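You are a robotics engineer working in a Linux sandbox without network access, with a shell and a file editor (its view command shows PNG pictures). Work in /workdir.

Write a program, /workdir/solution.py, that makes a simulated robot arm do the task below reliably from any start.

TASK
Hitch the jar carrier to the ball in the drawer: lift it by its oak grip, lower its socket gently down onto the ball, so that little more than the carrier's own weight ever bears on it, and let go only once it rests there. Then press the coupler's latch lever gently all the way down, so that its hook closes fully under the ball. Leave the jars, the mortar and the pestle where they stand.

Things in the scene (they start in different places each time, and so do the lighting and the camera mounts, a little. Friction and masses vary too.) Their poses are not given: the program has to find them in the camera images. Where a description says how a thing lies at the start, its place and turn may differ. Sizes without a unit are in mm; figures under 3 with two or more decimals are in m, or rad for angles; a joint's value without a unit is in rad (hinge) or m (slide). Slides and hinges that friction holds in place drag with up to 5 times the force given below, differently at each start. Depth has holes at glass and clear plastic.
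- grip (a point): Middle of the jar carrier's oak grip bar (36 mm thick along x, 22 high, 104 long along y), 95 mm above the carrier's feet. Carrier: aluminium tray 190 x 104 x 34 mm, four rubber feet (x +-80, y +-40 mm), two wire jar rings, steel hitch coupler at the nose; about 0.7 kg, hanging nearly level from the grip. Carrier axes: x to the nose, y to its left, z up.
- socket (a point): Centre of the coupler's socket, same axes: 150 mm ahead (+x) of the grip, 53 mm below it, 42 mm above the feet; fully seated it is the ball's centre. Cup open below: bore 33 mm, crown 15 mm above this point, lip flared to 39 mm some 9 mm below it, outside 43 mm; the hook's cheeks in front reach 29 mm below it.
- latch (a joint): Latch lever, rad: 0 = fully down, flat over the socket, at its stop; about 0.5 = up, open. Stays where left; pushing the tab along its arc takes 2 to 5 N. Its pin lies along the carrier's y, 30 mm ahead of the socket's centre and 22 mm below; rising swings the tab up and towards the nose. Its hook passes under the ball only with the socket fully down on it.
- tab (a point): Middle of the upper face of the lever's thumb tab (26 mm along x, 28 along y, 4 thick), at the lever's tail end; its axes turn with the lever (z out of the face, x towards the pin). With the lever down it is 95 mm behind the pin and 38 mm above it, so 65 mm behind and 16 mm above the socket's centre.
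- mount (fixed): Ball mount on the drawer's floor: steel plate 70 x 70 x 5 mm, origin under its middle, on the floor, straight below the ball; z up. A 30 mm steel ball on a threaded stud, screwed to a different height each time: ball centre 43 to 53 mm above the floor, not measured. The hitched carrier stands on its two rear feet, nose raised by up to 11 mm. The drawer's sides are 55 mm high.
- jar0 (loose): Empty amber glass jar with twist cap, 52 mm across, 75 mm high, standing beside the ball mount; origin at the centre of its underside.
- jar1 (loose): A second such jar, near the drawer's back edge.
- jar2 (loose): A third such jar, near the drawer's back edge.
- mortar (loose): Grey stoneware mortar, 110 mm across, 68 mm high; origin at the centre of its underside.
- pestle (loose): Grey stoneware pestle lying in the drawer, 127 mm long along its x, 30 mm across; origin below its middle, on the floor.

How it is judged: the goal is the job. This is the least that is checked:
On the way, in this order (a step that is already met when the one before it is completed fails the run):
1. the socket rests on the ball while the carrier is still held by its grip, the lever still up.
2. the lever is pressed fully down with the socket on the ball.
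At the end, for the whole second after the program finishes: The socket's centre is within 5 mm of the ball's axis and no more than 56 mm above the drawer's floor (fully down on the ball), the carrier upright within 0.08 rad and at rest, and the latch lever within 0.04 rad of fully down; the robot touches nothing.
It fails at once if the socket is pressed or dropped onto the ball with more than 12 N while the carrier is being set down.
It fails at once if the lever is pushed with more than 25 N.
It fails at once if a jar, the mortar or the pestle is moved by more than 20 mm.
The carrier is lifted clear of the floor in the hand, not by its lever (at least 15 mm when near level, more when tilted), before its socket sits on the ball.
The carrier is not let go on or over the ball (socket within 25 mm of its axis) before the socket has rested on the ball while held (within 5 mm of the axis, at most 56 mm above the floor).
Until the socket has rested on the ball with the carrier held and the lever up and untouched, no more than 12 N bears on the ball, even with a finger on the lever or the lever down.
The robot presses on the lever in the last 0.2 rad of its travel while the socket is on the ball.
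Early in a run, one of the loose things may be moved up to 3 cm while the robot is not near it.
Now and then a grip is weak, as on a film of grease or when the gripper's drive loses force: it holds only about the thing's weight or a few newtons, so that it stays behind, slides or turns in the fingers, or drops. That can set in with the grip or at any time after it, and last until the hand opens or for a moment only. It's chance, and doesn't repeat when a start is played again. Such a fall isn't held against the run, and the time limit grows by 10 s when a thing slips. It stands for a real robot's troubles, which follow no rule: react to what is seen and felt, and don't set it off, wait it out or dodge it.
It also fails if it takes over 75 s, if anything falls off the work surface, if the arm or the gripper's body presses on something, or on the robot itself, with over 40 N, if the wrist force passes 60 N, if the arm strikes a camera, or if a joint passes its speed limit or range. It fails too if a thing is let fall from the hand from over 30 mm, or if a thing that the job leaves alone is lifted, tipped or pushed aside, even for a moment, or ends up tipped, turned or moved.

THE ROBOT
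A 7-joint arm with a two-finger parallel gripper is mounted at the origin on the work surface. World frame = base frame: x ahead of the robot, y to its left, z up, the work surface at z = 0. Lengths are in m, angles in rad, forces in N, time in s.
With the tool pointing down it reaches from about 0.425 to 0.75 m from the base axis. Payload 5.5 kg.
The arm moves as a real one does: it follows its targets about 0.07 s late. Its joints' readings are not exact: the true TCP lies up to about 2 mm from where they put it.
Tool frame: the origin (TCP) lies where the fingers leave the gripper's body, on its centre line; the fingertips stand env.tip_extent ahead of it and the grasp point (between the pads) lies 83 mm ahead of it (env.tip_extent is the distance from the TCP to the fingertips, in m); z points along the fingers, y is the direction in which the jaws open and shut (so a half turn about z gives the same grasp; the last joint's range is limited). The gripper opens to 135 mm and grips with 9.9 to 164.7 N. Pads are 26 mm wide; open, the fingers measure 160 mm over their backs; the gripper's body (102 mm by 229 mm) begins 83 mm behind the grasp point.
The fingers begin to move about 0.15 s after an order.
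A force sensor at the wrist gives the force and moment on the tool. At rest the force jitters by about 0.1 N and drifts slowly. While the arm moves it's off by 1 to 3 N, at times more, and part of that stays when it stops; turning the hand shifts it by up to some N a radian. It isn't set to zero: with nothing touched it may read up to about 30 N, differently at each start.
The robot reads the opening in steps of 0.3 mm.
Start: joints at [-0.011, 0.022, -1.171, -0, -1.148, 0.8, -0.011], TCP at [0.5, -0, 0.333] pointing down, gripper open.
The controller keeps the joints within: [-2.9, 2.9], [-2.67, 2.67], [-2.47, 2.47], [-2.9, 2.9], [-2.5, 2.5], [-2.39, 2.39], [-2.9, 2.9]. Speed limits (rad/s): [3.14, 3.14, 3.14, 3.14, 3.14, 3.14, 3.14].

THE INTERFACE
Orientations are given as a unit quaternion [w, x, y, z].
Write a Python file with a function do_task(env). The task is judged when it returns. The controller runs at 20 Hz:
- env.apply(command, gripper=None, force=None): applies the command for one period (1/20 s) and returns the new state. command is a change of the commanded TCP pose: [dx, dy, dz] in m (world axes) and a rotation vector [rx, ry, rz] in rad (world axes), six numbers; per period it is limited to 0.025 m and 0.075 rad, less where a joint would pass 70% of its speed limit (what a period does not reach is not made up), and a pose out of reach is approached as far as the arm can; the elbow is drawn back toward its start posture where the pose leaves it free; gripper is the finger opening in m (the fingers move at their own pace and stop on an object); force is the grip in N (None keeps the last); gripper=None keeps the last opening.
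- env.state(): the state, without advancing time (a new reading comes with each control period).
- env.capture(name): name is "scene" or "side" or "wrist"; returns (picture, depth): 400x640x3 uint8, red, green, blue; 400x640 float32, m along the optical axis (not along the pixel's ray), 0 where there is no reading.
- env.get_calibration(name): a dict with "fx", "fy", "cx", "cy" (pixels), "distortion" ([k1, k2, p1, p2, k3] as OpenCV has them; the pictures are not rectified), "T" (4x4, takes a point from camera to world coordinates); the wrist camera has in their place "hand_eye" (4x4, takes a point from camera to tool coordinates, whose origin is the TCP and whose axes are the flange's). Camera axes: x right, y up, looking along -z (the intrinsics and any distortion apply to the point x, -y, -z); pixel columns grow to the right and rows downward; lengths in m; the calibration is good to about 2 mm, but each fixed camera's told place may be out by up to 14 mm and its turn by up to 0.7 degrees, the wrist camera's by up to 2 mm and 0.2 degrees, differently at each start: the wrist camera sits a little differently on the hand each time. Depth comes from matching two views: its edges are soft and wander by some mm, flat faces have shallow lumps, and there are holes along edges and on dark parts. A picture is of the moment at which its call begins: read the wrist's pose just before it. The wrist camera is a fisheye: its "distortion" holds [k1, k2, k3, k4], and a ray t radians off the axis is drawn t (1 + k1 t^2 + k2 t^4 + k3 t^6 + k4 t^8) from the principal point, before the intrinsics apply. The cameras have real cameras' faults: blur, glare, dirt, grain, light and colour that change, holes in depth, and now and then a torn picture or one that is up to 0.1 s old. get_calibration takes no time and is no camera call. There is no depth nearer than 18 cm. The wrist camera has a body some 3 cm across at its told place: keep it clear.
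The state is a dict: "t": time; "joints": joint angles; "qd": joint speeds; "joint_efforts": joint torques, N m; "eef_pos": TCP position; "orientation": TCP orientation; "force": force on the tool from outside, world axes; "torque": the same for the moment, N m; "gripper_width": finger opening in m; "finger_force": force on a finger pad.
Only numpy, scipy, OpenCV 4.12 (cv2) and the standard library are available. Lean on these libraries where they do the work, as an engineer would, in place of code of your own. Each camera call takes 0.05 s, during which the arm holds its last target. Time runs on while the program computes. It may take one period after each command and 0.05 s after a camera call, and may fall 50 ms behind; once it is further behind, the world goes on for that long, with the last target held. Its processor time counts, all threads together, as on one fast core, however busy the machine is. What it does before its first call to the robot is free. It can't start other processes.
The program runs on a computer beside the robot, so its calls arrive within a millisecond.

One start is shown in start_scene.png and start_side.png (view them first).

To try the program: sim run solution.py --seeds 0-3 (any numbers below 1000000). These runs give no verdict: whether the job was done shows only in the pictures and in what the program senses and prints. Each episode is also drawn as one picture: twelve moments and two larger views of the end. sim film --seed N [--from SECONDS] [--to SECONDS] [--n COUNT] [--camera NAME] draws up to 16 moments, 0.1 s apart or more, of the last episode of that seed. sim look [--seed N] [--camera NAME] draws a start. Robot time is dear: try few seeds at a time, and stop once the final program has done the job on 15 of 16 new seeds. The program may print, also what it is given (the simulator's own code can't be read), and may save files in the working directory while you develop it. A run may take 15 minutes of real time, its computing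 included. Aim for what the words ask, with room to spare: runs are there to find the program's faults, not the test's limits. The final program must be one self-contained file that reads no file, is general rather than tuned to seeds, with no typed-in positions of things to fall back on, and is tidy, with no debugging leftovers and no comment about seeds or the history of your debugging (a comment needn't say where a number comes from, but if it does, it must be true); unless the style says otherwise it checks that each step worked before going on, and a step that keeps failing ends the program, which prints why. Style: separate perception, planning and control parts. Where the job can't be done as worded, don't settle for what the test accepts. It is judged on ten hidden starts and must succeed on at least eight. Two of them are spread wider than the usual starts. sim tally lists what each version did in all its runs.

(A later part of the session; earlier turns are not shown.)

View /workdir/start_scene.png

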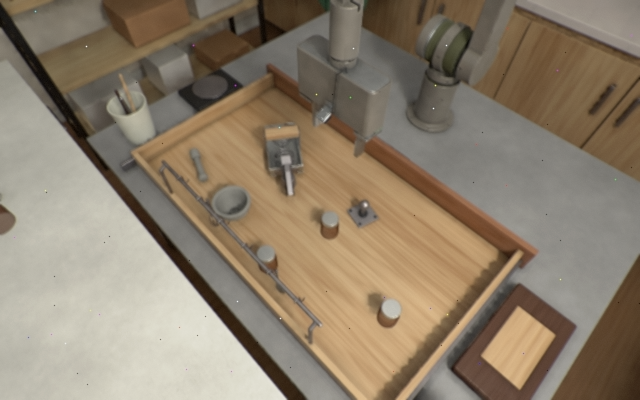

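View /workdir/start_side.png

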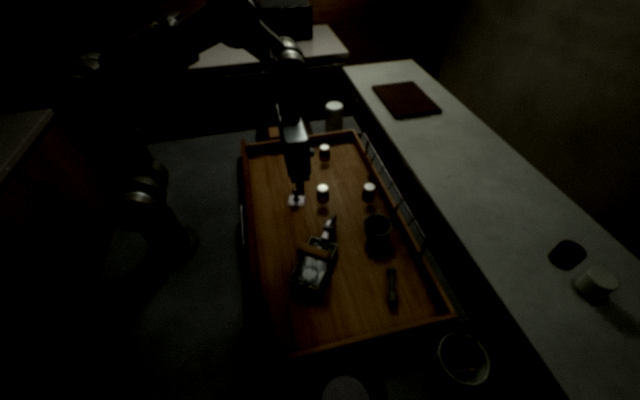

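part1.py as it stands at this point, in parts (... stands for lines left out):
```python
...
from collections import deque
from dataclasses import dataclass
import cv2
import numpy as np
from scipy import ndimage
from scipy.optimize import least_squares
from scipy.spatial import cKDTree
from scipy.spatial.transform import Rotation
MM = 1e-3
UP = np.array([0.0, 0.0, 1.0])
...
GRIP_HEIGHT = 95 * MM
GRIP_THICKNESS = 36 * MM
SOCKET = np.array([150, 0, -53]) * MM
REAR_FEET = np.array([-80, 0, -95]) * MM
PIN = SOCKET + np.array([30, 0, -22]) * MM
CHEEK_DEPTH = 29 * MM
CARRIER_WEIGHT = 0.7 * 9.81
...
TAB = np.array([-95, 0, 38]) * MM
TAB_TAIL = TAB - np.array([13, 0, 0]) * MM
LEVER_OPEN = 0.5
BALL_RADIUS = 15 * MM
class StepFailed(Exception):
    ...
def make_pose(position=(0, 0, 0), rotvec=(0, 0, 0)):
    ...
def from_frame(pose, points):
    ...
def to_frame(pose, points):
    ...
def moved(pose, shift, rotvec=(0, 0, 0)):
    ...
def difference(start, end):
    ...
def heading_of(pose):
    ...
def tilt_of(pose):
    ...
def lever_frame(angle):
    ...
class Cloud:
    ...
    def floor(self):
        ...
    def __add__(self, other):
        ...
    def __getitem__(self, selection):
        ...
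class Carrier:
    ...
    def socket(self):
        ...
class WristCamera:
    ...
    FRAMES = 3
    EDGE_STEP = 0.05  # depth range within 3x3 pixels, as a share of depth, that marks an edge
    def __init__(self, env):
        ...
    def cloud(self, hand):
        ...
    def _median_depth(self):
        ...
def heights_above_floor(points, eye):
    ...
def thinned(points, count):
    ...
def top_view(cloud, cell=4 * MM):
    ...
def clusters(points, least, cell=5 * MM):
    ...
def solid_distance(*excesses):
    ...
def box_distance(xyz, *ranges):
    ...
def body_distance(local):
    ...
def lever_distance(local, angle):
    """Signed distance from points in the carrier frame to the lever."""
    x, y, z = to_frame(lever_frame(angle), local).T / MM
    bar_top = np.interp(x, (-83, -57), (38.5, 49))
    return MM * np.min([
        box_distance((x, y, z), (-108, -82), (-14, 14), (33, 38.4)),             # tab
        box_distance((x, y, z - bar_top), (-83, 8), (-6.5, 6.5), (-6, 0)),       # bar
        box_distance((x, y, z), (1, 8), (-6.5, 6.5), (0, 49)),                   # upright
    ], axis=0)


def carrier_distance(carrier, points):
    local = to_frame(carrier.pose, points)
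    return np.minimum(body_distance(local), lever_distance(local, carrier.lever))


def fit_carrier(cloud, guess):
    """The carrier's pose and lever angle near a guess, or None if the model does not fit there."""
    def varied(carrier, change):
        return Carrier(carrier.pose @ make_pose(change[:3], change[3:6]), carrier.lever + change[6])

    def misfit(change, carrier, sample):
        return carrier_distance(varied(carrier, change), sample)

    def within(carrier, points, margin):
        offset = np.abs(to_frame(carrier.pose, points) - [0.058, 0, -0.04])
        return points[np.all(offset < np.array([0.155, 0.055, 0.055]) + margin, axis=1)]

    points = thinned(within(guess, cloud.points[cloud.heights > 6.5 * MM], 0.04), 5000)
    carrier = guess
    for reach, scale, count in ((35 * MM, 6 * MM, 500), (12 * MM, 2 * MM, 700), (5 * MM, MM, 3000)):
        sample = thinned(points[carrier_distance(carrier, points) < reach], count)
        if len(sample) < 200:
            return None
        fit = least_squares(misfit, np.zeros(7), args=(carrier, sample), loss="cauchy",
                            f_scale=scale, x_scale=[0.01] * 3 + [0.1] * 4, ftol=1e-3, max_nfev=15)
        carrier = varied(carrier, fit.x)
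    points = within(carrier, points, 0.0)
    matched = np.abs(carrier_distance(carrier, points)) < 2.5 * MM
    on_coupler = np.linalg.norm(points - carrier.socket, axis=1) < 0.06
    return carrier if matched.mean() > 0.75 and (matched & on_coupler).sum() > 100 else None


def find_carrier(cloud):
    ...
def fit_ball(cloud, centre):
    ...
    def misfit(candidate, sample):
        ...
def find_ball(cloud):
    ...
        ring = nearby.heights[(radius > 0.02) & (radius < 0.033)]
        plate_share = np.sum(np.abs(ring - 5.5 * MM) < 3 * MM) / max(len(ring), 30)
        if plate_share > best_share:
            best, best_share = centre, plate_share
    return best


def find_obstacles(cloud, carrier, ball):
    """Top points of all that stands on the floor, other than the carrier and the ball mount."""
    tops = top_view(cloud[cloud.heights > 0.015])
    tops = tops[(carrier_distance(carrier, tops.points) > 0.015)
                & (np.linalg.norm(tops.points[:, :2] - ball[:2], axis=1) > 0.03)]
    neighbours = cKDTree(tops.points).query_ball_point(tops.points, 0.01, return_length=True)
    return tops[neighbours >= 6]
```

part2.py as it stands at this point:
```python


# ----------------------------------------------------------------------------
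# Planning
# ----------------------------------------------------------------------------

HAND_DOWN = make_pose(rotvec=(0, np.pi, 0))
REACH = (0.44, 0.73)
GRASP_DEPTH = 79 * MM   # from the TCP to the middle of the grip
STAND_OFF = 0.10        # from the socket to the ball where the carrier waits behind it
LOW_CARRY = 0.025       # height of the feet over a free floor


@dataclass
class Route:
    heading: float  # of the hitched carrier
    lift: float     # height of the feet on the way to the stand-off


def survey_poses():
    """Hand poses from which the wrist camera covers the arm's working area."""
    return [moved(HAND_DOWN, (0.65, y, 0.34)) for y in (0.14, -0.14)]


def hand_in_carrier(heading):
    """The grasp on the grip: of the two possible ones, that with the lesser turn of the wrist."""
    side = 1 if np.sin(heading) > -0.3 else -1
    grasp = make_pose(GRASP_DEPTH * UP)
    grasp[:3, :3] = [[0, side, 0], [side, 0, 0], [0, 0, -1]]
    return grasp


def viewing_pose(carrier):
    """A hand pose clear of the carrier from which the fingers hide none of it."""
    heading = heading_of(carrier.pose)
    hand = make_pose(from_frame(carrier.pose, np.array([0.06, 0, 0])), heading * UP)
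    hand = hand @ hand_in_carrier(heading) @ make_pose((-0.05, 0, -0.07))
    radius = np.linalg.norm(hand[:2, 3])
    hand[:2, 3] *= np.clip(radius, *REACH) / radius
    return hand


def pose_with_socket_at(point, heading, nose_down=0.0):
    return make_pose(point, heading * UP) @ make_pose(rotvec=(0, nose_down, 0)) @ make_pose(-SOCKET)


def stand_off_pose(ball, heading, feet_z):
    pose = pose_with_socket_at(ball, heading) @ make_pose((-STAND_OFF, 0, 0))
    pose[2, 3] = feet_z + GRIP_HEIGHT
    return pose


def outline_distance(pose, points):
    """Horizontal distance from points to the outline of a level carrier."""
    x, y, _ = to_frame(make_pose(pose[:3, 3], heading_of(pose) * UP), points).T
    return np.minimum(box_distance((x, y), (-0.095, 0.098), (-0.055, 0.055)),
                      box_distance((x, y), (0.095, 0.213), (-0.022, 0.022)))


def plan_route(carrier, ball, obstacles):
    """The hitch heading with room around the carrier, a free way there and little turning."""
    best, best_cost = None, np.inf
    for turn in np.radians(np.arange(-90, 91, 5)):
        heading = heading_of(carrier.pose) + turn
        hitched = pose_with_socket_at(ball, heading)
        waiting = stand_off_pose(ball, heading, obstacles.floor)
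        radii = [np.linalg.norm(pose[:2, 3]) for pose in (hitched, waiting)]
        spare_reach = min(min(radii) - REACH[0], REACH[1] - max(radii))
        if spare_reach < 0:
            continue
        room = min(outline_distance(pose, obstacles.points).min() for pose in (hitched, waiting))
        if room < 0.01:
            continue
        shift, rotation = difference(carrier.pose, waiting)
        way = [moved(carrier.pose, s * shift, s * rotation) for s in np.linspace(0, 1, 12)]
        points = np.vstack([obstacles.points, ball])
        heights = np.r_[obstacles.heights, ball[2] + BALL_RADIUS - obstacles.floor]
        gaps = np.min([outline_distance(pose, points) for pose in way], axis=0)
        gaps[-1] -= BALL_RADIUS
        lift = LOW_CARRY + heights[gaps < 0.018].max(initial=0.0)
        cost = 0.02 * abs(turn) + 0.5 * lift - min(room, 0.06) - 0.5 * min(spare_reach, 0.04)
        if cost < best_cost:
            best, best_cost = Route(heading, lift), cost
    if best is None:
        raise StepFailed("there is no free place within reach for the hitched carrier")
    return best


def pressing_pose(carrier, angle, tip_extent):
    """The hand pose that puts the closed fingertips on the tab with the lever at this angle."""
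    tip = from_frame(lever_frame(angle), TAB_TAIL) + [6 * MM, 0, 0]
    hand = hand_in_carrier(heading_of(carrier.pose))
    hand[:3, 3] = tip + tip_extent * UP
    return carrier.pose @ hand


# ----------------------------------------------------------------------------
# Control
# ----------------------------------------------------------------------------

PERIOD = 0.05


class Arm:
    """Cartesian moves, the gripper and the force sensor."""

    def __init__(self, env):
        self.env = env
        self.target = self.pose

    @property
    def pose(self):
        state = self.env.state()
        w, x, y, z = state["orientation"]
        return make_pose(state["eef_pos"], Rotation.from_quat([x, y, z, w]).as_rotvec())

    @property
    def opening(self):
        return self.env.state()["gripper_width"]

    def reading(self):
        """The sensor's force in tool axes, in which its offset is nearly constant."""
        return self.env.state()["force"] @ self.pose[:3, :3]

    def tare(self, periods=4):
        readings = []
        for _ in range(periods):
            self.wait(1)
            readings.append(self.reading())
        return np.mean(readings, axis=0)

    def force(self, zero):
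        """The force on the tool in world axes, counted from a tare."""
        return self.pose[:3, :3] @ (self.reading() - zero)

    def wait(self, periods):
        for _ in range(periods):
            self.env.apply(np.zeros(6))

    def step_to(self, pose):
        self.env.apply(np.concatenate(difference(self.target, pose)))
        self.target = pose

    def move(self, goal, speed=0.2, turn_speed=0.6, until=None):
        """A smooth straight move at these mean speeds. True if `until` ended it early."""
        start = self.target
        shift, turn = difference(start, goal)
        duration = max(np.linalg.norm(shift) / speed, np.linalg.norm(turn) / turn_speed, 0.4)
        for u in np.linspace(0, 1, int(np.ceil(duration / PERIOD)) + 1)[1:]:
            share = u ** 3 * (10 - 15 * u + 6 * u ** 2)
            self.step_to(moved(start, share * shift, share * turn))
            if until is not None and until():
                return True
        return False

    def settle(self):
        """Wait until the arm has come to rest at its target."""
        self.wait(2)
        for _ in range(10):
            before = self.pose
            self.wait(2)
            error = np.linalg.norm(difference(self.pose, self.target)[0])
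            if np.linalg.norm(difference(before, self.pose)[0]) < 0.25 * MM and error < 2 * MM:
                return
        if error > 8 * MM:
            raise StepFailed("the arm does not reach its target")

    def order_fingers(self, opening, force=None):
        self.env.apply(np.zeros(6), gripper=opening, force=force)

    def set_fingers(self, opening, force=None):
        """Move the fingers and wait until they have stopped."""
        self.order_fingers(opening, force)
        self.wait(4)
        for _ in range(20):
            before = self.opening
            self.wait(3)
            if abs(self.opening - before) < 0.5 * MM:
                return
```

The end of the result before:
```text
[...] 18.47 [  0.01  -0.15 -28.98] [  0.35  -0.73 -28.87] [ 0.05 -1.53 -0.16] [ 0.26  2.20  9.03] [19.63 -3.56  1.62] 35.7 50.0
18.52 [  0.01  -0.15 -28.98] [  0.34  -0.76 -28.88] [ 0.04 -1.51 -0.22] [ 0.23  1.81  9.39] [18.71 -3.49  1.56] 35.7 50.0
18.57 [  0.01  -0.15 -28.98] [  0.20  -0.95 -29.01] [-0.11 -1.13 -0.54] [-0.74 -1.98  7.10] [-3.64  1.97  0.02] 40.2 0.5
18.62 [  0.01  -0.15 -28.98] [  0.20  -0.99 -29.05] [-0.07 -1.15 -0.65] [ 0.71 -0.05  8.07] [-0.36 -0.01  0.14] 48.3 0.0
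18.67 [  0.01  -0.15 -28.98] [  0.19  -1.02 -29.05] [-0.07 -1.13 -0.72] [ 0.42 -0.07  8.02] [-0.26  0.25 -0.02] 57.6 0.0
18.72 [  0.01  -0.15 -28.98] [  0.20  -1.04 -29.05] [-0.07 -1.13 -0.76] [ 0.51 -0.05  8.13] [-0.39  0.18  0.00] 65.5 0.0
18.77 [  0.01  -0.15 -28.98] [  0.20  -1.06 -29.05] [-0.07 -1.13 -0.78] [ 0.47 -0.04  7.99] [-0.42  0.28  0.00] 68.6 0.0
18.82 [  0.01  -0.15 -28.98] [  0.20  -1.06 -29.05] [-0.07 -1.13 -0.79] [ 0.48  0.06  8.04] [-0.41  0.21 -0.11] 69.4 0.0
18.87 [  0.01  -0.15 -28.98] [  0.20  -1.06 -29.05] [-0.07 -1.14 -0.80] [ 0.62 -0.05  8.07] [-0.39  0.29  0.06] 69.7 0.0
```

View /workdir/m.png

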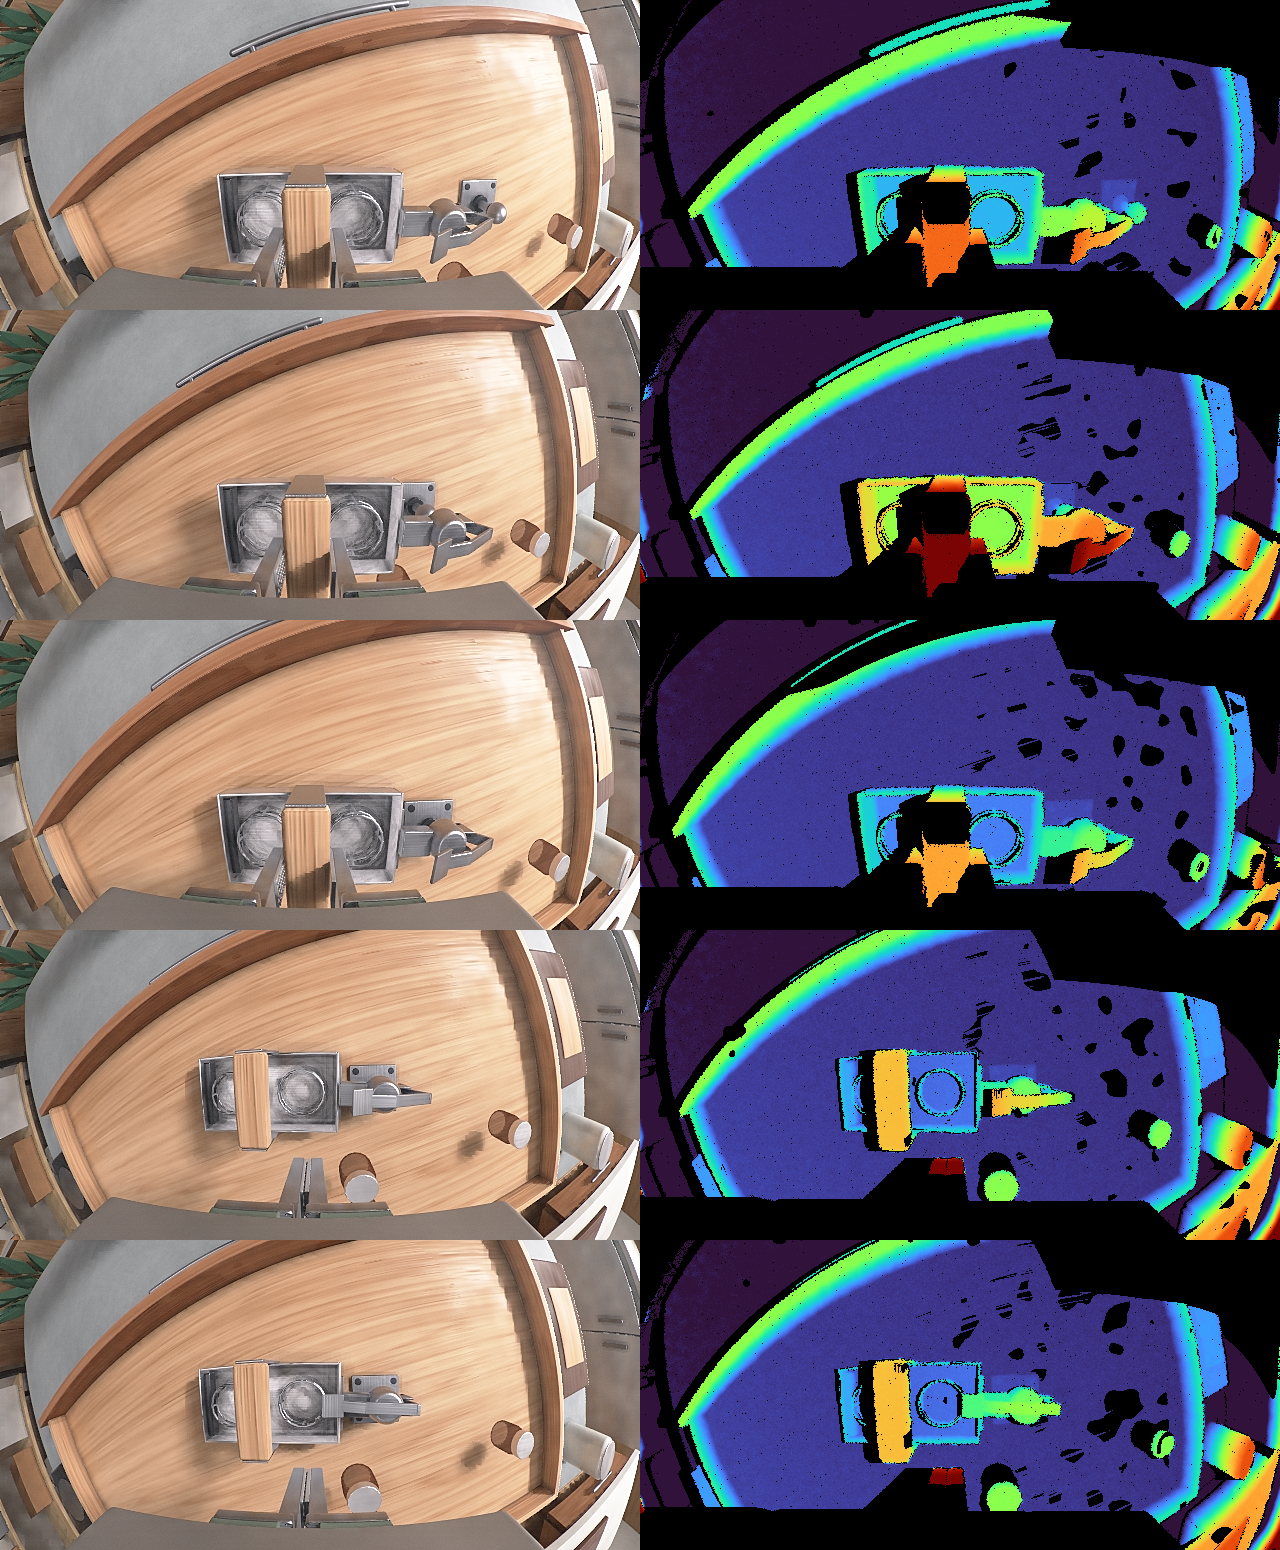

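```bash
cd /workdir; python3 - <<'E'
s=open('part1.py').read()+open('part2.py').read()
def rep(a,b):
    global s
    assert s.count(a)==1,a
    s=s.replace(a,b)
def between(a,b,new):
    global s
    i=s.index(a); j=s.index(b,i); s=s[:i]+new+s[j:]
rep('''def fit_carrier(cloud, guess):''','''def scan_lever(pose, points):
    """The lever angle that best explains the points that do not belong to the carrier's body."""
    local = to_frame(pose, points)
    local = local[(local[:, 0] > 0.06) & (np.abs(local[:, 1]) < 0.02)]
    local = local[body_distance(local) > 3 * MM]
    angles = np.arange(0, 0.7, 0.02)
    scores = [np.exp(-(lever_distance(local, angle) / (2 * MM)) ** 2).sum() for angle in angles]
    return angles[np.argmax(scores)]


def fit_carrier(cloud, guess):''')
rep('''        carrier = varied(carrier, fit.x)
''','''        carrier = varied(carrier, fit.x)
        if scale > MM:
            carrier.lever = scan_lever(carrier.pose, points)
''')
# the lever's tab and bar as their upper faces only
rep('''(-14, 14), (33, 38.4)),             # tab''','''(-14, 14), (38.4, 38.4)),           # tab''')
rep('''(-6.5, 6.5), (-6, 0)),       # bar''','''(-6.5, 6.5), (0, 0)),        # bar''')
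rep('''"""Signed distance from points in the carrier frame to the lever."""''','''"""Distance from points in the carrier frame to the faces of the lever seen from above."""''')
between('def find_obstacles','    neighbours =','''def find_obstacles(cloud, carrier, ball):
    """Top points of all that stands on the floor, other than the carrier and the ball mount."""
    seen = fit_carrier(cloud, carrier)  # it may have been shifted since this cloud was taken
    tops = top_view(cloud[cloud.heights > 0.015])
    tops = tops[(carrier_distance(seen or carrier, tops.points) > (0.015 if seen else 0.045))
                & (np.linalg.norm(tops.points[:, :2] - ball[:2], axis=1) > 0.03)]
''')
rep('''    return tops[neighbours >= 6]
''','''    return tops[neighbours >= 6]


def is_seated(carrier, ball):
    offset = carrier.socket - ball
    return np.linalg.norm(offset[:2]) < 4.5 * MM and abs(offset[2]) < 2.5 * MM
''')
rep('for y in (0.14, -0.14)','for y in (-0.14, 0.14)')
rep('''LOW_CARRY = 0.025       # height of the feet over a free floor
''','''LOW_CARRY = 0.027       # height of the feet over a free floor
HOVER = BALL_RADIUS + CHEEK_DEPTH + 12 * MM  # socket over the ball's centre, cheeks clear of it
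TAIL_GAP = 4 * MM       # left under the rear feet, so that the socket is the first to touch
''')
rep('''def survey_poses():
    """Hand poses from which the wrist camera covers the arm's working area."""
    return [moved(HAND_DOWN, (0.65, y, 0.34)) for y in (-0.14, 0.14)]''','''def survey_rounds():
    """Pairs of hand poses; from each pair the wrist camera covers the arm's working area."""
    return [[moved(HAND_DOWN, (x, y, SURVEY_HEIGHT)), moved(HAND_DOWN, (x, -y, SURVEY_HEIGHT))]
            for x, y in ((0.66, -0.14), (0.62, 0.28), (0.7, -0.06))]''')
rep('''REACH = (0.44, 0.73)
''','''REACH = (0.44, 0.73)
SURVEY_HEIGHT = 0.34
''')
rep('''def stand_off_pose(''','''def seated_pose(ball, floor, heading, tail_gap=TAIL_GAP):
    """The carrier on the ball, pitched so that its rear feet are just above the floor."""
    nose_rise = ball[2] - floor - (SOCKET - REAR_FEET)[2]
    return pose_with_socket_at(ball, heading, (tail_gap - nose_rise) / (SOCKET - REAR_FEET)[0])


def stand_off_pose(''')
rep('[6 * MM, 0, 0]','[5 * MM, 0, 0]')
rep('''    best, best_cost = None, np.inf
''','''    obstacles = top_view(obstacles, 8 * MM)
    points = np.vstack([obstacles.points, ball])
    heights = np.r_[obstacles.heights, ball[2] + BALL_RADIUS - obstacles.floor]
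    best, best_cost = None, np.inf
''')
rep('''        points = np.vstack([obstacles.points, ball])
        heights = np.r_[obstacles.heights, ball[2] + BALL_RADIUS - obstacles.floor]
''','')
rep('''PERIOD = 0.05
''','''PERIOD = 0.05
SENSOR_IN_TOOL = np.array([0, 0, -0.175])  # the point about which the moment is read
TOUCH_FORCE = 2.0
LEVER_FORCE_LIMIT = 22.5
''')
between('    def reading','    def tare','''    def reading(self):
        """The sensor's force and moment in tool axes, in which its offset is nearly constant."""
        state = self.env.state()
        return np.array([state["force"], state["torque"]]) @ self.pose[:3, :3]

''')
between('    def force','    def wait','''    def force(self, zero):
        """The force on the tool in world axes, counted from a tare."""
        return self.pose[:3, :3] @ (self.reading() - zero)[0]

    def steady_wrench(self, zero, about):
        """The mean force, and moment about a point, over a short wait, counted from a tare."""
        force, moment = (self.tare() - zero) @ self.pose[:3, :3].T
        return force, moment + np.cross(from_frame(self.pose, SENSOR_IN_TOOL) - about, force)

''')
s+='''

def lower_until_touch(arm, zero, expected):
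    """Go down, slowing to a creep near the expected distance, until a touch or well past it."""
    start, speed = arm.pose[2, 3], 0.0
    for _ in range(250):
        left = expected - (start - arm.pose[2, 3])
        if left < -6 * MM:
            return
        if np.linalg.norm(arm.force(zero)) > TOUCH_FORCE:
            arm.wait(2)
            if np.linalg.norm(arm.force(zero)) > 0.8 * TOUCH_FORCE:
                return
            speed = 0.0
        speed = min(speed + 2 * MM, np.interp(left, (2 * MM, 6 * MM), (2 * MM, 7 * MM)))
        arm.step_to(moved(arm.target, -speed * PERIOD * UP))


def push_lever(arm, pose_at, angle):
    """Follow the lever's arc down from this angle until the force rises above its drag."""
    zero = arm.tare()
    start, forces = angle, deque(maxlen=14)
    while angle > -0.07:
        angle -= min(np.interp(start - angle, (0.07, 0.12), (0.004, 0.01)),
                     np.interp(angle, (0.02, 0.08), (0.001, 0.01)))
        arm.step_to(pose_at(angle))
        forces.append(np.linalg.norm(arm.force(zero)))
        rise = forces[-1] - np.median(forces)
        stopped = start - angle > 0.2 and rise > (2.5 if angle < 0.02 else 6.0)
        if stopped or forces[-1] > LEVER_FORCE_LIMIT:
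            break
    arm.wait(2)


# ----------------------------------------------------------------------------
# Task
# ----------------------------------------------------------------------------

OPEN = 0.075
CARRY_GRIP = 40.0
SOFT_GRIP = 20.0  # lets the carrier give way in the fingers rather than press hard on the ball


class Hitching:
    """The steps of the job. Each checks its result and raises StepFailed if it is not right."""

    def __init__(self, env):
        self.env = env
        self.camera = WristCamera(env)
        self.arm = Arm(env)
        self.carrier = self.ball = self.floor = self.obstacles = self.route = None
        self.grasp = None       # the hand's pose in the carrier frame
        self.empty_hand = None  # the force sensor's tare without the carrier

    def report(self, message):
        print(f"{self.env.state()['t']:5.1f} s  {message}")

    def run(self):
        self.survey()
        self.attempt(self.hitch, self.free_hand, tries=4)
        self.attempt(self.latch, self.inspect, tries=3)

    def attempt(self, step, recover, tries):
        for _ in range(tries):
            try:
                return step()
            except StepFailed as failure:
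                reason = str(failure)
                self.report(f"{step.__name__} failed: {reason}")
                recover()
        raise StepFailed(f"{step.__name__} failed {tries} times, last because {reason}")

    # Looking

    def look(self):
        self.arm.settle()
        return self.camera.cloud(self.arm.pose)

    def survey(self):
        """Find the carrier, the ball and all that must be left alone."""
        self.arm.order_fingers(OPEN)
        clouds = []
        for poses in survey_rounds():
            for pose in poses:
                self.arm.move(pose, speed=0.25)
                clouds.append(self.look())
                self.carrier = self.carrier or find_carrier(clouds[-1])
            if self.ball is None:
                self.ball = find_ball(sum(clouds[1:], clouds[0]))
            if self.carrier is not None and self.ball is not None:
                break
        else:
            raise StepFailed(f"the {'ball' if self.carrier else 'carrier'} was not found")
        self.floor = clouds[-1].floor
        for cloud in clouds:
            self.note_obstacles(cloud)
        self.measure_ball()

    def note_obstacles(self, cloud):
        seen = find_obstacles(cloud, self.carrier, self.ball)
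        self.obstacles = seen if self.obstacles is None else self.obstacles + seen

    def measure_ball(self):
        """Look from where the hand will be when hitching, so that calibration errors cancel."""
        heading = plan_route(self.carrier, self.ball, self.obstacles).heading
        hand = (pose_with_socket_at(self.ball + HOVER * UP, heading)
                @ hand_in_carrier(heading_of(self.carrier.pose)))
        forward = np.array([np.cos(heading), np.sin(heading), 0])
        centres = []
        for advance in (0.06, 0.0, 0.03, 0.09, 0.12):
            self.arm.move(moved(hand, advance * forward))
            cloud = self.look()
            centre = fit_ball(cloud, self.ball)
            if centre is None:
                continue
            agreeing = [other for other in centres if np.linalg.norm(other - centre) < 1.5 * MM]
            if agreeing:
                self.ball = np.mean(agreeing + [centre], axis=0)
                self.floor = cloud.floor
                self.note_obstacles(cloud)
                self.report(f"ball found, {(self.ball[2] - self.floor) / MM:.0f} mm above the floor")
                return
            centres.append(centre)
        raise StepFailed("no two measurements of the ball agree")

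    def inspect(self):
        """Measure the standing carrier from close above."""
        for offset in (0.0, 0.03, -0.03):
            self.arm.move(viewing_pose(self.carrier) @ make_pose((0, offset, -abs(offset))))
            cloud = self.look()
            carrier = fit_carrier(cloud, self.carrier) or find_carrier(cloud)
            if carrier is not None:
                self.carrier = carrier
                return cloud
        raise StepFailed("the carrier is not to be seen standing where it was")

    def measure_grasp(self):
        """Measure the carrier in the hand. Returns how far its ends have moved in the hand."""
        self.check_between_fingers()
        for _ in range(2):
            cloud = self.look()
            expected = self.arm.pose @ np.linalg.inv(self.grasp)
            carrier = fit_carrier(cloud, Carrier(expected, self.carrier.lever))
            if carrier is not None:
                self.carrier, self.grasp = carrier, np.linalg.inv(carrier.pose) @ self.arm.pose
                ends = np.array([SOCKET, REAR_FEET])
                shifts = from_frame(carrier.pose, ends) - from_frame(expected, ends)
                return np.linalg.norm(shifts, axis=1).max()
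        raise StepFailed("the carrier is not to be seen in the hand")

    # Holding

    def between_fingers(self):
        return abs(self.arm.opening - GRIP_THICKNESS) < 8 * MM

    def check_between_fingers(self):
        if not self.between_fingers():
            raise StepFailed("the grip is not between the fingers")

    def borne_share(self):
        """The share of the carrier's nominal weight that hangs on the hand."""
        return -self.arm.force(self.empty_hand)[2] / CARRIER_WEIGHT

    def check_held(self, allowed_shift):
        shift = self.measure_grasp()
        if shift > allowed_shift:
            raise StepFailed(f"the carrier slipped by {shift / MM:.0f} mm in the fingers")
        if self.borne_share() < 0.45:
            raise StepFailed("the hand does not bear the carrier's weight")

    def carry_to(self, pose, speed):
        """Move the held carrier to a pose, stopping at once if it is lost."""
        shares = deque([1.0], maxlen=4)

        def lost():
            shares.append(self.borne_share())
            return max(shares) < 0.4 or not self.between_fingers()

        if self.arm.move(pose @ self.grasp, speed, turn_speed=0.5, until=lost):
            raise StepFailed("the carrier slipped from the hand")

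    # Hitching

    def hitch(self):
        self.pick_up()
        self.bring_over_ball()
        self.seat()
        self.let_go()
        self.inspect()
        if not is_seated(self.carrier, self.ball):
            raise StepFailed("the socket did not stay on the ball")

    def pick_up(self):
        self.note_obstacles(self.inspect())
        if self.carrier.lever < 0.3:
            raise StepFailed("the lever is not up, so its hook would bar the ball")
        self.route = plan_route(self.carrier, self.ball, self.obstacles)
        self.grasp = hand_in_carrier(heading_of(self.carrier.pose))
        self.arm.move(moved(self.carrier.pose, 0.05 * UP) @ self.grasp, speed=0.15)
        self.carrier = fit_carrier(self.look(), self.carrier) or self.carrier
        hand = self.carrier.pose @ self.grasp
        self.arm.move(hand @ make_pose(-0.035 * UP), speed=0.08)
        zero = self.arm.tare(2)
        if self.arm.move(hand, speed=0.05, until=lambda: self.arm.force(zero)[2] > 8):
            raise StepFailed("the fingers met something on the way to the grip")
        self.arm.settle()
        self.empty_hand = self.arm.tare()
        self.arm.set_fingers(0.0, SOFT_GRIP / 2)
        self.check_between_fingers()
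        self.arm.order_fingers(0.0, CARRY_GRIP)
        self.arm.wait(4)
        self.arm.move(moved(hand, self.route.lift * UP), speed=0.04)
        self.check_held(allowed_shift=8 * MM)
        self.report("carrier lifted")

    def bring_over_ball(self):
        heading = self.route.heading
        self.carry_to(stand_off_pose(self.ball, heading, self.floor + self.route.lift), speed=0.12)
        self.check_held(allowed_shift=3 * MM)
        hover = moved(seated_pose(self.ball, self.floor, heading), HOVER * UP)
        self.carry_to(moved(hover, -0.8 * STAND_OFF * hover[:3, 0] * [1, 1, 0]), speed=0.08)
        self.carry_to(hover, speed=0.09)
        self.arm.order_fingers(0.0, SOFT_GRIP)
        self.check_held(allowed_shift=6 * MM)

    def seat(self):
        """Lower the socket onto the ball; after a touch elsewhere, rise, correct and go again."""
        aim, tail_gap, gap = self.ball.copy(), TAIL_GAP, 27 * MM
        for _ in range(5):
            goal = seated_pose(aim, self.floor, self.route.heading, tail_gap)
            self.carry_to(moved(goal, gap * UP), speed=0.03)
            self.arm.settle()
            zero = self.arm.tare()
            socket = from_frame(self.arm.pose @ np.linalg.inv(self.grasp), SOCKET)
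            lower_until_touch(self.arm, zero, socket[2] - aim[2])
            force, moment = self.arm.steady_wrench(zero, from_frame(goal, REAR_FEET))
            on_nose = -moment @ goal[:3, 1] / (SOCKET - REAR_FEET)[0]
            self.measure_grasp()
            self.check_between_fingers()
            if is_seated(self.carrier, aim):
                if on_nose > 1.0:
                    self.ball = self.carrier.socket
                    self.report(f"socket rests on the ball with {force[2]:.1f} N")
                    return
                tail_gap += 3 * MM
            elif np.linalg.norm(force[:2]) > 0.8:
                aim[:2] += 1.5 * MM * force[:2] / np.linalg.norm(force[:2])
            gap = self.carrier.socket[2] - aim[2]
            self.report(f"touched {gap / MM:.1f} mm above the seat, correcting")
            self.arm.move(moved(self.arm.target, 5 * MM * UP), speed=0.008)
            gap += 5 * MM
        raise StepFailed("the socket does not go down onto the ball")

    def let_go(self):
        self.arm.set_fingers(OPEN)
        if self.arm.opening < OPEN - 0.01:
            raise StepFailed("the fingers do not open")
        self.arm.move(self.arm.target @ make_pose(-0.07 * UP), speed=0.1)

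    def free_hand(self):
        """After a failed try: set the carrier down off the ball if it is still held, and let go."""
        self.arm.wait(4)
        if self.between_fingers():
            self.back_off_ball()
        if self.between_fingers():
            height = self.arm.pose[2, 3] - GRASP_DEPTH - GRIP_HEIGHT - self.floor
            self.arm.move(moved(self.arm.target, -(height + 2 * MM) * UP), speed=0.02,
                          until=lambda: self.borne_share() < 0.2)
        self.let_go()
        for pose in [self.arm.target] + survey_rounds()[0]:
            self.arm.move(pose, speed=0.25)
            carrier = find_carrier(self.look())
            if carrier is not None:
                self.carrier = carrier
                return
        raise StepFailed("the carrier is not to be seen standing upright")

    def back_off_ball(self):
        """If the held carrier is at the ball, lift it clear and take it back to the stand-off."""
        pose = self.arm.target @ np.linalg.inv(self.grasp)
        if outline_distance(pose, self.ball) > BALL_RADIUS + 0.01:
            return
        clear = stand_off_pose(self.ball, self.route.heading, self.ball[2] + BALL_RADIUS + 0.02)
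        self.arm.move(moved(self.arm.target, max(clear[2, 3] - pose[2, 3], 0) * UP), speed=0.05)
        if self.between_fingers():
            self.arm.move(clear @ self.grasp, speed=0.08)

    # Latching

    def latch(self):
        if not is_seated(self.carrier, self.ball):
            raise StepFailed("the socket is not on the ball")

        def pose_at(angle):
            return pressing_pose(self.carrier, angle, self.env.tip_extent)

        start = max(self.carrier.lever + 0.045, 0.25)
        self.arm.order_fingers(0.0, SOFT_GRIP)
        self.arm.move(moved(pose_at(start), 0.025 * UP), speed=0.1)
        self.arm.move(pose_at(start), speed=0.05)
        self.arm.settle()
        push_lever(self.arm, pose_at, start)
        self.arm.move(moved(self.arm.target, 4 * MM * UP), speed=0.008)
        self.arm.move(moved(self.arm.target, 0.08 * UP), speed=0.12)
        self.inspect()
        if self.carrier.lever > 0.025:
            raise StepFailed(f"the lever is still {self.carrier.lever:.2f} rad up")
        if not is_seated(self.carrier, self.ball) or tilt_of(self.carrier.pose) > 0.07:
            raise StepFailed("the carrier no longer stands upright on the ball")
        self.report(f"latched, lever at {self.carrier.lever:.3f} rad")


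def do_task(env):
    job = Hitching(env)
    try:
        job.run()
    except StepFailed as failure:
        job.report(f"stopped: {failure}")
'''
open('solution.py','w').write(s)
E
cat > hooks.py <<'E'

np.set_printoptions(suppress=True,precision=2,linewidth=170)
def _hook():
    global lower_until_touch,push_lever,plan_route
    l0,p0,r0,m0,i0,g0=lower_until_touch,push_lever,plan_route,Hitching.measure_grasp,Hitching.inspect,Hitching.let_go
    st={}
    def F(arm,i,z): return np.array([r['force']-arm.pose[:3,:3]@z[0] for _,r in arm.env.log[i:]])
    def lower_until_touch(arm,z,e):
        arm.env.mark('descend'); i=len(arm.env.log); st.setdefault('s',(i,z)); l0(arm,z,e); f=F(arm,i,z); arm.env.mark('stop')
        if len(f)>9: print('   descent free max %.2f'%np.linalg.norm(f[:-8],axis=1).max(),'last',f[-1])
    def let_go(s):
        if 's' in st: print('   PEAK on ball %.1f'%np.linalg.norm(F(s.arm,*st.pop('s')),axis=1).max())
        s.env.mark('open'); g0(s)
    def push_lever(arm,pa,a):
        z=arm.reading(); arm.env.mark('press'); i=len(arm.env.log); A=[]
        p0(arm,lambda x:(A.append(x),pa(x))[1],a); f=np.linalg.norm(F(arm,i,z),axis=1); arm.env.mark('up')
        print('   lever drag %.1f max-in-travel %.1f PEAK %.1f end angle %.3f'%(np.median(f[25:]),f[:-8].max(),f.max(),A[-1]))
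    def plan_route(c,b,o):
        r=r0(c,b,o); print('   route: from %.0f to %.0f lift %.3f room %.3f'%(np.degrees(heading_of(c.pose)),np.degrees(r.heading),r.lift,outline_distance(pose_with_socket_at(b,r.heading),o.points).min()),c.pose[:2,3],b[:2]); return r
    def d(s): return (s.carrier.socket-s.ball)*1e3,'pitch,roll',Rotation.from_matrix(s.carrier.pose[:3,:3]).as_euler('ZYX')[1:]*1e3,'lever %.3f'%s.carrier.lever
    def measure_grasp(s):
        r=m0(s); print('   held shift %.1f'%(r*1e3),*d(s),'w %.2f'%s.borne_share()); return r
    def inspect(s):
        r=i0(s); print('   inspect',*d(s)); return r
    Hitching.measure_grasp,Hitching.inspect,Hitching.let_go=measure_grasp,inspect,let_go
_hook()
E
cat solution.py hooks.py wrap.py > dev.py; sim run dev.py --seeds 0-3
```

```text
seed 0: stopped at 74.44 s: the program stopped with an error, or used up its computing time (74.44 s, 1.64 s of it while the program computed)
  peaks (forces smoothed over 0.04 s; joint_speed as a share of its limit): {'wrist_N': 17.48, 'joint_speed': 0.41}
  printed:
    Traceback (most recent call last):
      File "/workdir/dev.py", line 903, in do_task
        finally: pickle.dump((env.get_calibration('wrist'),w.shots,w.log,w.marks),open(f'data/r_{key}.pkl','wb'))
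                 ~~~~~~~~~~~^^^^^^^^^^^^^^^^^^^^^^^^^^^^^^^^^^^^^^^^^^^^^^^^^^^^^^^^^^^^^^^^^^^^^^^^^^^^^^^^^^^^^
    OSError: [Errno 27] File too large
    key 54867
       route: from 90 to 70 lift 0.027 room 0.053 [ 0.54 -0.27] [0.56 0.15]
      5.7 s  ball found, 51 mm above the floor
       inspect [ -17.28 -283.04   -9.37] pitch,roll [ 8.39 -3.42] lever 0.534
       route: from 90 to 70 lift 0.027 room 0.053 [ 0.54 -0.29] [0.56 0.15]
       held shift 0.7 [ -17.09 -283.01   17.51] pitch,roll [ 7.55 -4.59] lever 0.534 w 1.24
     12.6 s  carrier lifted
       held shift 0.3 [-34.64 -93.91  18.44] pitch,roll [ 0.83 -0.1 ] lever 0.534 w 1.25
       held shift 0.4 [-0.12  1.34 56.78] pitch,roll [-24.06  -0.16] lever 0.532 w 1.24
       descent free max 1.83 last [-1.75 -1.21  0.54]
       held shift 0.2 [0.4  0.21 1.11] pitch,roll [-22.33  -0.39] lever 0.533 w 1.14
     23.3 s  touched 1.1 mm above the seat, correcting
       descent free max 1.28 last [ 2.23 -0.05 -1.14]
       held shift 1.1 [-0.35 -0.14  3.17] pitch,roll [-8.73  1.58] lever 0.533 w 1.20
     26.5 s  touched 3.2 mm above the seat, correcting
       held shift 1.3 [1.36 0.22 8.7 ] pitch,roll [-11.02   2.  ] lever 0.534 w 0.79
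     28.8 s  touched 8.7 mm above the seat, correcting
       descent free max 1.25 last [-2.61 -0.02  1.44]
       held shift 0.3 [ 1.4  -0.57  8.03] pitch,roll [-6.37 -3.16] lever 0.533 w 1.07
     32.8 s  touched 8.0 mm above the seat, correcting
       descent free max 1.50 last [-2.14 -0.33  1.22]
       held shift 0.6 [ 0.61 -0.26  4.24] pitch,roll [-9.38 -1.56] lever 0.533 w 1.08
     36.9 s  touched 4.2 mm above the seat, correcting
     37.6 s  hitch failed: the socket does not go down onto the ball
       PEAK on ball 16.2
       inspect [-33.27 -95.1   -9.52] pitch,roll [ 6.87 -4.3 ] lever 0.534
       route: from 70 to 70 lift 0.027 room 0.053 [ 0.47 -0.09] [0.56 0.15]
       held shift 1.9 [-34.4  -94.81  17.27] pitch,roll [ 5.45 -5.31] lever 0.533 w 1.22
     53.1 s  carrier lifted
       held shift 0.4 [-34.07 -94.39  18.68] pitch,roll [0.87 0.07] lever 0.532 w 1.16
       held shift 0.4 [-0.19  1.64 56.59] pitch,roll [-24.21  -0.36] lever 0.532 w 1.23
       descent free max 1.33 last [-1.75 -1.05  1.88]
       held shift 0.3 [ 0.29  0.03 -0.4 ] pitch,roll [-23.89  -1.  ] lever 0.534 w 0.85
     63.7 s  socket rests on the ball with 2.0 N
       PEAK on ball 3.2
       inspect [ 0.46 -0.47  0.06] pitch,roll [-32.84  -5.26] lever 0.534
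       lever drag 10.9 max-in-travel 18.0 PEAK 18.0 end angle 0.020
       inspect [ 0.33 -0.85 -0.14] pitch,roll [-31.57  -4.99] lever -0.006
     74.4 s  latched, lever at -0.006 rad
seed 1: stopped at 41.31 s: the program stopped with an error, or used up its computing time (41.31 s, 1.16 s of it while the program computed)
  peaks (forces smoothed over 0.04 s; joint_speed as a share of its limit): {'wrist_N': 14.47, 'joint_speed': 0.44}
  printed:
    Traceback (most recent call last):
      File "/workdir/dev.py", line 903, in do_task
        finally: pickle.dump((env.get_calibration('wrist'),w.shots,w.log,w.marks),open(f'data/r_{key}.pkl','wb'))
                 ~~~~~~~~~~~^^^^^^^^^^^^^^^^^^^^^^^^^^^^^^^^^^^^^^^^^^^^^^^^^^^^^^^^^^^^^^^^^^^^^^^^^^^^^^^^^^^^^
    OSError: [Errno 27] File too large
    key 15252
       route: from 87 to 87 lift 0.027 room 0.070 [ 0.54 -0.07] [0.54 0.23]
      5.7 s  ball found, 46 mm above the floor
       inspect [  27.15 -160.21   -4.15] pitch,roll [ 4.9  -5.16] lever 0.466
       route: from 87 to 87 lift 0.027 room 0.069 [ 0.56 -0.08] [0.54 0.23]
     11.0 s  hitch failed: the grip is not between the fingers
       inspect [  27.25 -163.43   -4.35] pitch,roll [ 5.36 -3.21] lever 0.465
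       route: from 87 to 87 lift 0.027 room 0.069 [ 0.56 -0.08] [0.54 0.23]
       held shift 2.6 [  26.86 -166.54   22.13] pitch,roll [ 6.97 -4.73] lever 0.467 w 1.09
     20.1 s  carrier lifted
       held shift 0.4 [  -5.38 -100.21   23.91] pitch,roll [ 2.02 -1.  ] lever 0.467 w 1.05
       held shift 0.4 [-0.01  1.14 56.76] pitch,roll [-2.04  0.12] lever 0.466 w 1.01
       descent free max 1.49 last [-0.75 -0.91  2.78]
       held shift 0.3 [ 0.33  0.12 -0.44] pitch,roll [-2.49 -0.84] lever 0.467 w 0.56
     30.5 s  socket rests on the ball with 2.9 N
       PEAK on ball 3.5
       inspect [0.71 0.33 0.21] pitch,roll [-12.97  -3.46] lever 0.465
       lever drag 11.1 max-in-travel 14.4 PEAK 14.4 end angle 0.018
       inspect [-0.15  1.68 -0.08] pitch,roll [-12.29  -4.21] lever -0.006
     41.3 s  latched, lever at -0.006 rad
seed 2: stopped at 76.68 s: the program stopped with an error, or used up its computing time (76.68 s, 2.03 s of it while the program computed)
  peaks (forces smoothed over 0.04 s; joint_speed as a share of its limit): {'wrist_N': 20.99, 'joint_speed': 0.42}
  printed:
    Traceback (most recent call last):
      File "/workdir/dev.py", line 903, in do_task
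        finally: pickle.dump((env.get_calibration('wrist'),w.shots,w.log,w.marks),open(f'data/r_{key}.pkl','wb'))
                 ~~~~~~~~~~~^^^^^^^^^^^^^^^^^^^^^^^^^^^^^^^^^^^^^^^^^^^^^^^^^^^^^^^^^^^^^^^^^^^^^^^^^^^^^^^^^^^^^
    OSError: [Errno 27] File too large
    key 4111
       route: from 96 to 91 lift 0.027 room 0.030 [ 0.6  -0.13] [0.48 0.2 ]
      6.0 s  ball found, 49 mm above the floor
       inspect [ 118.08 -167.47   -6.99] pitch,roll [ 2.5  -0.77] lever 0.506
       route: from 96 to 91 lift 0.104 room 0.032 [ 0.62 -0.12] [0.48 0.2 ]
       held shift 1.4 [ 116.77 -168.08   97.4 ] pitch,roll [ 2.74 -0.47] lever 0.506 w 1.03
     14.3 s  carrier lifted
       held shift 0.4 [   2.95 -100.23   97.82] pitch,roll [ 0.37 -1.95] lever 0.506 w 0.93
       held shift 7.2 [ 0.61  0.51 49.71] pitch,roll [-12.04 -10.86] lever 0.506 w 0.99
     18.0 s  hitch failed: the carrier slipped by 7 mm in the fingers
       inspect [   3.16 -100.08   -7.03] pitch,roll [ 1.47 -1.41] lever 0.505
       route: from 91 to 91 lift 0.027 room 0.032 [ 0.49 -0.05] [0.48 0.2 ]
       held shift 2.2 [   2.68 -102.29   19.13] pitch,roll [ 4.19 -3.82] lever 0.506 w 0.01
     32.5 s  hitch failed: the hand does not bear the carrier's weight
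       inspect [   6.81 -101.96   -7.18] pitch,roll [ 2.33 -1.74] lever 0.508
       route: from 90 to 90 lift 0.027 room 0.032 [ 0.49 -0.05] [0.48 0.2 ]
       held shift 2.0 [   5.97 -103.76   19.22] pitch,roll [ 3.83 -2.92] lever 0.506 w 1.04
     41.6 s  carrier lifted
       held shift 0.2 [ -0.09 -99.95  20.94] pitch,roll [0.26 1.31] lever 0.506 w 0.94
       held shift 0.2 [-0.57  0.36 56.56] pitch,roll [-12.53   0.84] lever 0.507 w 0.96
       descent free max 1.69 last [-2.06  0.22  0.34]
       held shift 0.4 [ 0.24 -0.14  2.08] pitch,roll [-11.01  -0.35] lever 0.506 w 0.99
     51.5 s  touched 2.1 mm above the seat, correcting
       descent free max 0.22 last [1.07 0.3  2.42]
       held shift 0.7 [0.05 2.15 7.36] pitch,roll [-7.11  1.54] lever 0.506 w 0.57
     55.5 s  touched 7.4 mm above the seat, correcting
       descent free max 1.46 last [-2.8   0.01  1.23]
       held shift 0.7 [0.79 0.04 5.75] pitch,roll [0.78 3.22] lever 0.506 w 0.98
     58.9 s  touched 5.7 mm above the seat, correcting
       descent free max 1.03 last [ 0.23 -0.44  2.32]
       held shift 0.8 [-0.26  0.73 -0.5 ] pitch,roll [-2.36  3.4 ] lever 0.506 w 0.71
     64.6 s  socket rests on the ball with 2.1 N
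       PEAK on ball 7.6
       inspect [0.77 1.06 0.37] pitch,roll [-28.03  -2.65] lever 0.508
       lever drag 14.5 max-in-travel 19.1 PEAK 19.1 end angle -0.010
       inspect [0.6  1.31 0.25] pitch,roll [-27.65  -2.81] lever -0.006
     76.7 s  latched, lever at -0.006 rad
seed 3: ran (40.93 s, 0.92 s of it while the program computed)
  peaks (forces smoothed over 0.04 s; joint_speed as a share of its limit): {'wrist_N': 8.86, 'joint_speed': 0.4}
  printed:
    key 49504
       route: from 99 to 99 lift 0.027 room 0.050 [ 0.62 -0.26] [0.43 0.25]
      6.1 s  ball found, 44 mm above the floor
       inspect [ 182.6  -370.41   -2.  ] pitch,roll [ 7.89 -1.53] lever 0.478
       route: from 99 to 99 lift 0.097 room 0.049 [ 0.64 -0.27] [0.43 0.25]
       held shift 1.0 [ 183.93 -371.03   95.95] pitch,roll [ 9.02 -7.05] lever 0.477 w 1.02
     15.4 s  carrier lifted
       held shift 0.3 [ 16.04 -98.94  95.42] pitch,roll [ 0.64 -1.84] lever 0.479 w 0.98
       held shift 0.2 [ 1.21  0.5  56.92] pitch,roll [ 7.92 -4.97] lever 0.477 w 0.96
       descent free max 1.12 last [-0.81 -0.26  2.98]
       held shift 0.4 [ 0.21  0.27 -0.22] pitch,roll [ 6.32 -1.09] lever 0.478 w 0.38
     27.9 s  socket rests on the ball with 3.1 N
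       PEAK on ball 3.8
       inspect [ 0.54 -0.37 -0.2 ] pitch,roll [-1.58 -3.56] lever 0.478
       lever drag 4.3 max-in-travel 5.0 PEAK 9.0 end angle -0.003
       inspect [ 0.32 -0.37 -0.22] pitch,roll [-1.25 -5.17] lever -0.006
     39.6 s  latched, lever at -0.006 rad
seed 0 drawn, picture: /workdir/pics/film_8_0.png
seed 1 drawn, picture: /workdir/pics/film_8_1.png
seed 2 drawn, picture: /workdir/pics/film_8_2.png
seed 3 drawn, picture: /workdir/pics/film_8_3.png
4 run
```

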